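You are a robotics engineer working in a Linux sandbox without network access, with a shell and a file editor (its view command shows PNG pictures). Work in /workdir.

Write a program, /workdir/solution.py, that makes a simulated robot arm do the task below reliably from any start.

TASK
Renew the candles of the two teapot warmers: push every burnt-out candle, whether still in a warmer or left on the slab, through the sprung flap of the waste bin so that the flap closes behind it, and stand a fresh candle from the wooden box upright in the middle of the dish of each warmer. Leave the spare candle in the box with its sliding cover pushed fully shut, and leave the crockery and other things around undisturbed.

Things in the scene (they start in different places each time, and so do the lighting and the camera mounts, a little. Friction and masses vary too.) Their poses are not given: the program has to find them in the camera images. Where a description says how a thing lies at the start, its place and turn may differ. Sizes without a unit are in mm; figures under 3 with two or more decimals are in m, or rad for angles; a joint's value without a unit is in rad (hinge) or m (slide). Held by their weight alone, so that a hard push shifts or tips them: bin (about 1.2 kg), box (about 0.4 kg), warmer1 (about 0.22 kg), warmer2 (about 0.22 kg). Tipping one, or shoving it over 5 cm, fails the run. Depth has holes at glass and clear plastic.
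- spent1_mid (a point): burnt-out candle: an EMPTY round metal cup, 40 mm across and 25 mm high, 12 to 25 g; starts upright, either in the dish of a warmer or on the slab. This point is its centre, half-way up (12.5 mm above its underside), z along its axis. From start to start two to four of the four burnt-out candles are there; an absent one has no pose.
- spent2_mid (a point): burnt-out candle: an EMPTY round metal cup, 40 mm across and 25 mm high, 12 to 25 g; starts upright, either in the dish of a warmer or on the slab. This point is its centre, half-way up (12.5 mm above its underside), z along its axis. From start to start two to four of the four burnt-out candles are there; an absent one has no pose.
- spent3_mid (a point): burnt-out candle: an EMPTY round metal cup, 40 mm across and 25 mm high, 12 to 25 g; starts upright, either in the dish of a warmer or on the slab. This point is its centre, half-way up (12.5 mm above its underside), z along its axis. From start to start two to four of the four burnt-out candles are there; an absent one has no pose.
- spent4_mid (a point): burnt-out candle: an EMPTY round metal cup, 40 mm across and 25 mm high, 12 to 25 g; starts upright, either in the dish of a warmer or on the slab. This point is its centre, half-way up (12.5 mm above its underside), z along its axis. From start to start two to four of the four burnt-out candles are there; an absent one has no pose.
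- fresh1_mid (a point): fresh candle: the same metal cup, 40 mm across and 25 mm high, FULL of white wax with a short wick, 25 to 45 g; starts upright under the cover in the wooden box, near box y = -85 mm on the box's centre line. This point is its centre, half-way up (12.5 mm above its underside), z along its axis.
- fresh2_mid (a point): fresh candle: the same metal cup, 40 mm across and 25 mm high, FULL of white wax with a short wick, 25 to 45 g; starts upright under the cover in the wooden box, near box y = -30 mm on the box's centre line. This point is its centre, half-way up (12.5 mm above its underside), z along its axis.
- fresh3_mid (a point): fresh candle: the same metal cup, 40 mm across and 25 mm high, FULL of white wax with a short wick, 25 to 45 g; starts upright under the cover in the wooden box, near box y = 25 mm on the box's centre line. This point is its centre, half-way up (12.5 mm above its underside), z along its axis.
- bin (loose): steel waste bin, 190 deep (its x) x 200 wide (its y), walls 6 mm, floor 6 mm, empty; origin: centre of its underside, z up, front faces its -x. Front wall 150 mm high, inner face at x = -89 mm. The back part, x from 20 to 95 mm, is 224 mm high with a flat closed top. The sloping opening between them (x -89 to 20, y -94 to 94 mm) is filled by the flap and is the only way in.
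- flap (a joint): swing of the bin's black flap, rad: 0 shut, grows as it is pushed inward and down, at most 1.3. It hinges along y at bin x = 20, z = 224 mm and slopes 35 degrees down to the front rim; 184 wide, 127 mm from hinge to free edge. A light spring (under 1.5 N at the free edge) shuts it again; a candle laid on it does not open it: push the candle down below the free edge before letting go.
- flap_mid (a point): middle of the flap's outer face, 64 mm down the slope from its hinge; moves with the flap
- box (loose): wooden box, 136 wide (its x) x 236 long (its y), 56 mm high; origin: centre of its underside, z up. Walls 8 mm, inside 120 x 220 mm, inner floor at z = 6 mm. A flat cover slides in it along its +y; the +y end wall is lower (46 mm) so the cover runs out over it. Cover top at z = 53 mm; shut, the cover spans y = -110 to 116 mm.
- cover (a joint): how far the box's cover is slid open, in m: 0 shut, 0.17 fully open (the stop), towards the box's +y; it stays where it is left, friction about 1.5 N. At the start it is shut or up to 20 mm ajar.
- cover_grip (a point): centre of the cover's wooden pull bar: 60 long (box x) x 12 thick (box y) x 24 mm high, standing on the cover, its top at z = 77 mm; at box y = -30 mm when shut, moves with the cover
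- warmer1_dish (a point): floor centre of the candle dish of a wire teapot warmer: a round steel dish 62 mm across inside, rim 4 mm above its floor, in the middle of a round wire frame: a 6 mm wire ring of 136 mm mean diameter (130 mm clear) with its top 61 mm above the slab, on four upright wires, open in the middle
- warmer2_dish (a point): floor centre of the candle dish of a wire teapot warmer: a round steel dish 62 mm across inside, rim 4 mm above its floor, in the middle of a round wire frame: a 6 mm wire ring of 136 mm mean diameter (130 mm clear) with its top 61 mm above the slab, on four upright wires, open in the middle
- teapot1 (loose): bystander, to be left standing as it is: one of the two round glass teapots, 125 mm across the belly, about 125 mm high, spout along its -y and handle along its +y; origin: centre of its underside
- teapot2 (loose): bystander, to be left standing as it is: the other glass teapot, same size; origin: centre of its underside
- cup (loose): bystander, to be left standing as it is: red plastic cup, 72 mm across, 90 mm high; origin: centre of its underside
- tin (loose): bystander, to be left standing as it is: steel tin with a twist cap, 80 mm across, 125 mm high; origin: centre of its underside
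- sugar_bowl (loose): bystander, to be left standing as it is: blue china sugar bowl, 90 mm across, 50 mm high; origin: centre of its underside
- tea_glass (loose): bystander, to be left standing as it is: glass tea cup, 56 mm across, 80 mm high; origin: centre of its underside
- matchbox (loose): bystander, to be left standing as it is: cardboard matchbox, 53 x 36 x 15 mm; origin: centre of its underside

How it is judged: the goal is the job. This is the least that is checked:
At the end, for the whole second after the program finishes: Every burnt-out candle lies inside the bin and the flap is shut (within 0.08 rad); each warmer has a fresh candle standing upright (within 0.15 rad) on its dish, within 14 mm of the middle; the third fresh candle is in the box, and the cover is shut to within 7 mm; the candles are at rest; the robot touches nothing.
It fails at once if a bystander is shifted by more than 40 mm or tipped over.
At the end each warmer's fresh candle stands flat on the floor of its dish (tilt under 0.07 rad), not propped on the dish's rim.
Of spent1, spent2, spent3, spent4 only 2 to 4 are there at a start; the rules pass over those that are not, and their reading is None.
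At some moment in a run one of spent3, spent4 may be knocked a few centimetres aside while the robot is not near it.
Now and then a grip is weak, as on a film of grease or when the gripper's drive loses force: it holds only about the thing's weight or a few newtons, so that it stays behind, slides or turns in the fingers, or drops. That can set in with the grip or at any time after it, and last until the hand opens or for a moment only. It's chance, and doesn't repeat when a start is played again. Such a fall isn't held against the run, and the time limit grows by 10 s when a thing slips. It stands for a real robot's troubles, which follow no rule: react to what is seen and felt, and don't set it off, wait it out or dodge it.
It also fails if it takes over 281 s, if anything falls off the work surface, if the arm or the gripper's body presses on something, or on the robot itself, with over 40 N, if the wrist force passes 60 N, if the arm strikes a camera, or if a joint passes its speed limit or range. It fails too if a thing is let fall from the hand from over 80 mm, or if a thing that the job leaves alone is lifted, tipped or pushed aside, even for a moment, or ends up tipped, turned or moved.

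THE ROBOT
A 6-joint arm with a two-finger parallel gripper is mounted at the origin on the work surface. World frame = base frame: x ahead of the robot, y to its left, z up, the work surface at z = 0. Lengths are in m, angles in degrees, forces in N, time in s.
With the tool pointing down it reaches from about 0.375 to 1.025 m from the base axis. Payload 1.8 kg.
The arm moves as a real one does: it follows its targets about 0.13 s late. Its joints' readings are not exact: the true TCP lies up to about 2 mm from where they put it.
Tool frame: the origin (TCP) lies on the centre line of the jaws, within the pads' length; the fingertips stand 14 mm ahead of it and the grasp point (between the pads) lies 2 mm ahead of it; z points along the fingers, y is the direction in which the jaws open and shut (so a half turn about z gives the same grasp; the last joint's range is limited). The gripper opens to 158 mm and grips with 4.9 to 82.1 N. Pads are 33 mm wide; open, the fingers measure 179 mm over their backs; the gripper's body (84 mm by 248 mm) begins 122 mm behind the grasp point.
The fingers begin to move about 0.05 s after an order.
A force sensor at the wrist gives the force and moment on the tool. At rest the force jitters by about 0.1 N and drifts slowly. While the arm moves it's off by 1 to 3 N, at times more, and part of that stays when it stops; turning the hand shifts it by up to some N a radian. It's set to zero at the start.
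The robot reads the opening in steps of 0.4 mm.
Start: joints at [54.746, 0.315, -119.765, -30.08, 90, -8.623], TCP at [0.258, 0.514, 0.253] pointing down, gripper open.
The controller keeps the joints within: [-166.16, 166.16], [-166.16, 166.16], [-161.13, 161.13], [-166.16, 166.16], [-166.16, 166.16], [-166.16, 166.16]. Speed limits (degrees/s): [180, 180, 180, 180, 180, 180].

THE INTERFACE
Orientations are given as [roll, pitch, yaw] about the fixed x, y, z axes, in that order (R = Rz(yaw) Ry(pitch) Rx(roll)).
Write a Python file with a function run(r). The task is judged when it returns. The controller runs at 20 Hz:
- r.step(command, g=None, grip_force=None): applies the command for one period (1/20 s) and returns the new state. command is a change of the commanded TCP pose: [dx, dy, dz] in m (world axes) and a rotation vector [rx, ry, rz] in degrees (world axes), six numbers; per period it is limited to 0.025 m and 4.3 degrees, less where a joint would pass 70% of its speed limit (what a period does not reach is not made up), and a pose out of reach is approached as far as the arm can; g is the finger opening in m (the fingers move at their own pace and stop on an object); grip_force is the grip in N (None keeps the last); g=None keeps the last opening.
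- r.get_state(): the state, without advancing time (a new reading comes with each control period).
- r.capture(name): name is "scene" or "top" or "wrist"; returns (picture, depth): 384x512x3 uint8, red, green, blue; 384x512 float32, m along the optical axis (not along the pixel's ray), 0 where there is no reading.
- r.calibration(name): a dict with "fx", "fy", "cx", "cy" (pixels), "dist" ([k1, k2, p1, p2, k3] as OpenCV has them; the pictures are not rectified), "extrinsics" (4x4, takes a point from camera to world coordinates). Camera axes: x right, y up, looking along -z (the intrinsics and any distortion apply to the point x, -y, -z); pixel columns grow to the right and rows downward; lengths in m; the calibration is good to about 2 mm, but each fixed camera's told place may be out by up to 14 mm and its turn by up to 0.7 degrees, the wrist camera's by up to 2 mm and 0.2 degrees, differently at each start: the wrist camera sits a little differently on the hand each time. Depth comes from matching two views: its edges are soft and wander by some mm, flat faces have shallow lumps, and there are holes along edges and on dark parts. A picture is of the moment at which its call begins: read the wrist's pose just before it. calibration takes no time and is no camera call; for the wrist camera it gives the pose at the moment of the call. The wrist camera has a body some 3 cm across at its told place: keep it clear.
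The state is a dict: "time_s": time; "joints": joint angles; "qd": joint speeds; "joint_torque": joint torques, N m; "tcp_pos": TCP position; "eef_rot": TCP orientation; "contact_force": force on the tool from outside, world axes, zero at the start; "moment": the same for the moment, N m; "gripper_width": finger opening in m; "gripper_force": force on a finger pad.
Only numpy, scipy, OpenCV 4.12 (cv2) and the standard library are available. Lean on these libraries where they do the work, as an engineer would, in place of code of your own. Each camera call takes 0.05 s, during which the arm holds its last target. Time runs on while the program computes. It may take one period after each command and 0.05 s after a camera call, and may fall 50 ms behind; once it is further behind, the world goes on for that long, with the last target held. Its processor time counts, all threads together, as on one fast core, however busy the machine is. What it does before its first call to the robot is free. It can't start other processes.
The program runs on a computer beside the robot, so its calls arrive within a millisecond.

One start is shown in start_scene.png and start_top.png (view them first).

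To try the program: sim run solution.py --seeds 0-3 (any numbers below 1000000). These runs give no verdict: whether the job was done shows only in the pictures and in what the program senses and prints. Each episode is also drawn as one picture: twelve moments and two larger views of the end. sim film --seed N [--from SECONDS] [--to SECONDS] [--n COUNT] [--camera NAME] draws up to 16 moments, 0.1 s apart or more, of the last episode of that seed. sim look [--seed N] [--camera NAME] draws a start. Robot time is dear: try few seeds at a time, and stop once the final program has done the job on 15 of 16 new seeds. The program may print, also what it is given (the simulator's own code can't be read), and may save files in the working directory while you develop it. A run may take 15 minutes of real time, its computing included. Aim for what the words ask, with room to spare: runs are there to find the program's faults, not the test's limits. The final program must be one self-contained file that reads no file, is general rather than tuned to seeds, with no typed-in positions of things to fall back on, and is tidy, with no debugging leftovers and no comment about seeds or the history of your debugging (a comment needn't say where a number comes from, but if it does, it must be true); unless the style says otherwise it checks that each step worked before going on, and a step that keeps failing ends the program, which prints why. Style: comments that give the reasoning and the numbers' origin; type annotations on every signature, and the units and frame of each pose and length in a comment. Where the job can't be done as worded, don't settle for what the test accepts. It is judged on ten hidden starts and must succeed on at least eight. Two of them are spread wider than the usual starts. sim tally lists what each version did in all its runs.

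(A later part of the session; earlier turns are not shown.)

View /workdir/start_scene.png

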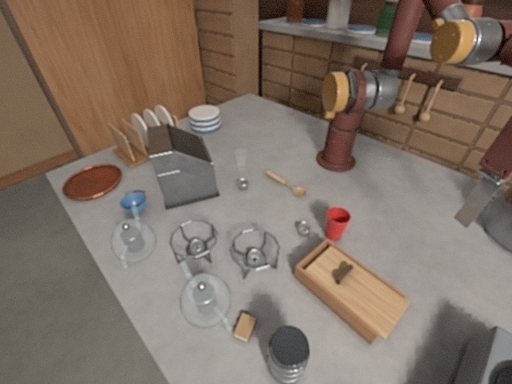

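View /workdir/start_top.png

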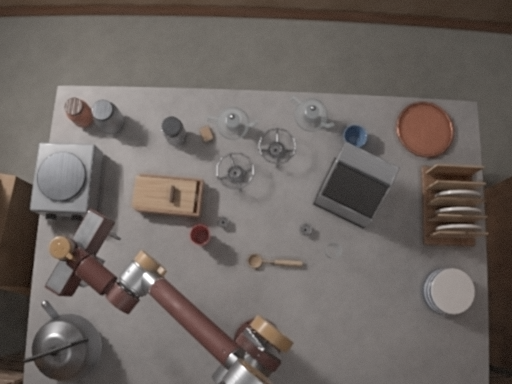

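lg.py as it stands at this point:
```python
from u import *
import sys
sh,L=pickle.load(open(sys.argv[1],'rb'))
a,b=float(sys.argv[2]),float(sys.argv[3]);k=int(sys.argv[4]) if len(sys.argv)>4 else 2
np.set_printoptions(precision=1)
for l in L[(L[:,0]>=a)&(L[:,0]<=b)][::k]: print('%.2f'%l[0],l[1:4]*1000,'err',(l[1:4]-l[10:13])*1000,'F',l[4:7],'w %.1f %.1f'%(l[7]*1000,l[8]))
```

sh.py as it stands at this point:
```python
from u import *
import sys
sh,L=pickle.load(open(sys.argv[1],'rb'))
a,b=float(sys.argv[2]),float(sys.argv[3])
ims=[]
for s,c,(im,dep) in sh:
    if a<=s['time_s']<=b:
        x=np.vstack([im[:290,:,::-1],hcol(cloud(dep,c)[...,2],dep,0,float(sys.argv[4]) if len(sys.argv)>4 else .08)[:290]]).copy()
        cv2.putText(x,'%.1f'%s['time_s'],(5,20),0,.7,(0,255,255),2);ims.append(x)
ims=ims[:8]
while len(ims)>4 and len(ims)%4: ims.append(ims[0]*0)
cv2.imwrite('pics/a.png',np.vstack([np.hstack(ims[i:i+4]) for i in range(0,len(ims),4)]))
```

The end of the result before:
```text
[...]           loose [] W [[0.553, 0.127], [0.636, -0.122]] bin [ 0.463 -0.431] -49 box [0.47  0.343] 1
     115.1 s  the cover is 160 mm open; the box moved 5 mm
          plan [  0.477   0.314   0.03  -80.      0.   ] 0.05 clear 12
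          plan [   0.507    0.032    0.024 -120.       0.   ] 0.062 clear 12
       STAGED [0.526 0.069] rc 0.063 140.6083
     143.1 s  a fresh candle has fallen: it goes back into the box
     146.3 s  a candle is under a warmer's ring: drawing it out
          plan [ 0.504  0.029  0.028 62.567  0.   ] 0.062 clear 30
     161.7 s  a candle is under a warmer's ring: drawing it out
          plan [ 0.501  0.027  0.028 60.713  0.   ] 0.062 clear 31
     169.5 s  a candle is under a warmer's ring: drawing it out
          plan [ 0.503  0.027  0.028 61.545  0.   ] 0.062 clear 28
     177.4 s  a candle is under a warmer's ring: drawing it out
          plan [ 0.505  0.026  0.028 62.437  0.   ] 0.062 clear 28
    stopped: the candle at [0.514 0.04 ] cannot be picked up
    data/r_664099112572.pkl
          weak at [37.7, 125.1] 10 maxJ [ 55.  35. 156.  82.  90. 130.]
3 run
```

```bash
cd /workdir; rm data/r_674921884699.pkl; python3 lg.py data/r_664099112572.pkl 165 168.2 2; python3 lg.py data/r_664099112572.pkl 150.5 160.5 5;  python3 sh.py data/r_664099112572.pkl 143 190 .07; ls -t pics | head -4
```

View /workdir/pics/a.png

```text
165.03 [513.1  46.4  44.5] err [ 0.9 -0.1  3.2] F [-0.3 -0.8 -1.1] w 50.2 0.0
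165.13 [513.1  46.4  40.7] err [ 0.8 -0.1  2.9] F [-0.2 -0.8 -0.8] w 50.2 0.0
165.23 [513.1  46.4  37.3] err [ 0.8 -0.   2.6] F [-0.4 -0.9 -1. ] w 50.2 0.0
165.33 [513.1  46.4  34.4] err [ 0.8 -0.1  2.2] F [-0.2 -0.7 -1.4] w 50.2 0.0
165.43 [513.1  46.4  32. ] err [ 0.8 -0.   1.9] F [ 0.3 -0.7 -1.2] w 50.2 0.0
165.53 [513.   46.4  30.2] err [ 0.7 -0.   1.4] F [-0.2 -0.3 -1.3] w 50.2 0.0
165.63 [513.   46.4  29. ] err [ 0.7 -0.1  0.9] F [-0.1 -0.6 -1. ] w 50.2 0.0
165.73 [513.   46.4  28.6] err [ 0.7 -0.1  0.6] F [-0.2 -0.7 -1. ] w 43.5 0.0
165.83 [513.   46.4  28.5] err [ 0.8 -0.1  0.5] F [-0.4 -0.6 -1. ] w 39.6 20.0
165.93 [513.   46.3  28.5] err [ 0.8 -0.1  0.5] F [-0.2 -0.6 -1. ] w 39.6 20.0
166.03 [513.   46.4  28.5] err [0.9 0.1 0.5] F [ 0.  -0.6 -1.2] w 39.6 20.0
166.13 [512.8  46.4  28.6] err [1.5 1.6 0.6] F [ 0.2 -0.7 -0.4] w 39.6 20.0
166.23 [512.2  46.5  28.5] err [2.2 4.  0.5] F [ 1.  -0.5  1.7] w 39.6 20.0
166.33 [511.4  45.3  28.4] err [3.2 6.  0.4] F [0.3 1.3 6.6] w 39.6 20.0
166.43 [510.5  42.3  28.4] err [2.2 3.  0.4] F [-0.4  0.   9.3] w 39.6 20.0
166.53 [510.5  42.3  28.4] err [ 0.5 -0.2  0.4] F [-1.1  0.4 10.2] w 39.6 20.0
166.63 [510.5  42.3  28.4] err [ 0.5 -0.1  0.4] F [-1.   0.5 10.1] w 39.6 20.0
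166.73 [510.5  42.3  28.4] err [ 0.5 -0.2  0.4] F [-0.8  0.4  9.9] w 39.6 20.0
166.83 [510.5  42.3  28.4] err [ 0.5 -0.2  0.4] F [-0.8  0.5 10. ] w 39.6 20.0
166.93 [507.   41.4  25.9] err [-3.  -1.  -2.1] F [-2.5 -1.6 -3.5] w 48.2 0.0
167.03 [509.8  41.4  27.7] err [-0.2 -1.1 -0.3] F [ 0.4 -1.1  0.1] w 49.8 0.0
167.13 [508.1  42.   26.6] err [-1.9 -0.4 -1.4] F [-1.1  0.4 -1.3] w 49.8 0.0
167.23 [509.   41.4  27.1] err [-1.  -1.  -2.6] F [ 0.2 -0.9 -1.8] w 50.2 0.0
167.33 [508.8  41.6  29.6] err [-1.2 -0.8 -4.7] F [-0.3 -0.5 -1.7] w 50.2 0.0
167.43 [509.7  41.6  35.9] err [-0.3 -0.8 -5.6] F [-1.  -1.2 -1.2] w 50.2 0.0
167.53 [510.1  42.1  44.2] err [ 0.1 -0.3 -6.4] F [-1.3 -0.2 -1.1] w 50.2 0.0
167.63 [510.4  42.3  54.1] err [ 0.4 -0.1 -7. ] F [-0.1 -0.4 -1.3] w 50.2 0.0
167.73 [510.4  42.4  65. ] err [ 0.4 -0.  -7.6] F [-0.3 -1.2 -1.3] w 50.2 0.0
167.83 [510.3  42.4  76.6] err [ 0.3  0.  -7.8] F [-0.6 -0.7 -2.4] w 50.2 0.0
167.93 [510.2  42.5  88.5] err [ 0.2  0.1 -7.7] F [ 0.  -0.8 -1. ] w 50.2 0.0
168.03 [510.2  42.5 100.1] err [ 0.2  0.1 -7.2] F [-0.1 -0.6 -1.6] w 50.2 0.0
168.13 [510.1  42.5 110.9] err [ 0.1  0.1 -6.3] F [-0.1 -1.  -0.9] w 50.2 0.0
150.50 [544.6 105.5  58.1] err [1.2 0.2 4. ] F [ 0.2 -1.  -0.4] w 10.2 0.0
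150.75 [544.6 105.5  46.7] err [1.2 0.1 3.5] F [ 0.1 -0.7 -1. ] w 10.2 0.0
151.00 [544.6 105.5  37.4] err [1.2 0.1 2.7] F [ 0.1 -1.  -1.3] w 10.2 0.0
151.25 [544.5 105.4  31.2] err [1.1 0.1 1.7] F [ 0.3 -0.9 -1.2] w 10.2 0.0
151.50 [544.5 105.6  28.7] err [1.1 0.2 0.7] F [ 0.  -0.5 -1.2] w 10.2 0.0
151.75 [544.6 105.6  28.7] err [1.2 0.2 0.7] F [-0.  -0.5 -1.1] w 10.2 0.0
152.00 [542.3 104.   27.5] err [ 1.3  3.2 -0.5] F [ 0.1 -0.3 -0.8] w 10.2 0.0
152.25 [537.9  95.7  26.5] err [ 1.   2.9 -1.5] F [-0.2 -0.2 -1.3] w 10.2 0.0
152.50 [536.3  90.3  28.2] err [1.  0.5 0.2] F [-0.2 -0.8 -1.4] w 10.2 0.0
152.75 [536.4  90.1  28.5] err [1.1 0.3 0.5] F [-0.2 -0.4 -1.3] w 10.2 0.0
153.00 [536.4  90.1  28.6] err [1.1 0.3 0.6] F [-0.2 -0.4 -1.2] w 10.2 0.0
153.25 [538.1  90.   32.8] err [ 2.8  0.3 -1.5] F [ 0.2 -0.  -1.4] w 10.2 0.0
153.50 [534.2  90.   48.5] err [-1.1  0.3 -7.3] F [-0.6 -0.7 -1.2] w 10.2 0.0
153.75 [534.   90.   75.7] err [-1.4  0.3 -8.8] F [-0.2 -0.7 -1.2] w 10.2 0.0
154.00 [533.9  90.1 104.5] err [-1.4  0.3 -7.8] F [-0.4 -0.1 -1.3] w 10.2 0.0
154.25 [534.8  90.  127.2] err [-0.5  0.3 -4.1] F [-0.2  0.  -1.4] w 10.2 0.0
154.50 [535.4  89.1 135.4] err [2.8 4.6 0.4] F [-0.4  0.8 -2.3] w 28.6 0.0
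154.75 [521.   61.8 135. ] err [ 4.6  8.5 -0. ] F [-1.2 -1.1 -2.4] w 49.8 0.0
155.00 [514.8  47.9 135.8] err [ 1.1 -0.1  0.8] F [-0.2 -0.9 -1.2] w 50.2 0.0
155.25 [514.8  47.9 135.8] err [ 1.2 -0.1  1.1] F [-0.1 -0.5 -1.1] w 50.2 0.0
155.50 [516.   47.9 135.5] err [ 2.3 -0.1  4.6] F [-0.  -0.6 -0.6] w 50.2 0.0
155.75 [515.   47.9 127.1] err [ 1.3 -0.1  3.5] F [-0.1 -0.6 -0.9] w 50.2 0.0
156.00 [514.9  47.9 117.1] err [ 1.3 -0.1  3.7] F [-0.  -0.3 -0.8] w 50.2 0.0
156.25 [514.9  47.9 105.5] err [ 1.2 -0.1  4. ] F [-0.2 -1.1 -1. ] w 50.2 0.0
156.50 [514.9  47.9  92.6] err [ 1.2 -0.1  4.3] F [-0.3 -0.6 -1.5] w 50.2 0.0
156.75 [514.9  48.   79.1] err [1.2 0.  4.4] F [-0.  -0.9 -1.4] w 50.2 0.0
157.00 [514.9  48.1  65.7] err [1.3 0.  4.2] F [-0.4 -0.1 -0.9] w 50.2 0.0
157.25 [514.9  48.1  53.3] err [1.3 0.  3.8] F [ 0.2 -1.1 -0.9] w 50.2 0.0
157.50 [514.9  48.   42.7] err [1.3 0.  3.2] F [-0.1 -0.7 -1.2] w 50.2 0.0
157.75 [514.8  48.   34.5] err [ 1.2 -0.   2.4] F [-0.1 -0.7 -1.3] w 50.2 0.0
158.00 [514.8  48.1  29.7] err [1.1 0.  1.3] F [-0.4 -1.  -1.1] w 50.2 0.0
158.25 [514.8  48.1  28.6] err [1.1 0.  0.6] F [-0.4 -0.5 -1.2] w 39.2 20.0
158.50 [514.8  48.   28.7] err [1.5 0.8 0.7] F [ 0.  -0.7 -1.1] w 39.2 20.0
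158.75 [513.4  46.9  28.5] err [3.4 6.1 0.5] F [0.5 1.6 5.9] w 39.2 20.0
159.00 [512.5  43.9  28.5] err [ 1.  -0.1  0.5] F [-0.7  0.6  9.9] w 39.2 20.0
159.25 [512.4  43.9  28.5] err [ 0.9 -0.1  0.5] F [-0.8  0.4  9.7] w 39.2 20.0
159.50 [510.2  43.1  26.7] err [-1.3 -0.9 -1.3] F [-0.5 -1.2 -2.2] w 49.8 0.0
159.75 [510.7  43.8  29.8] err [-0.8 -0.1 -4.6] F [-0.9 -0.5 -2.1] w 50.2 0.0
160.00 [512.2  44.5  49.2] err [ 0.6  0.5 -6.6] F [-0.4 -0.5 -1.6] w 50.2 0.0
160.25 [512.3  44.6  76.8] err [ 0.7  0.7 -7.7] F [-0.2 -1.1 -1.6] w 50.2 0.0
160.50 [512.1  44.7 105.7] err [ 0.5  0.7 -6.7] F [ 0.1 -0.4 -0.9] w 50.2 0.0
a.png
film_35_18.png
film_35_17.png
film_35_16.png
```

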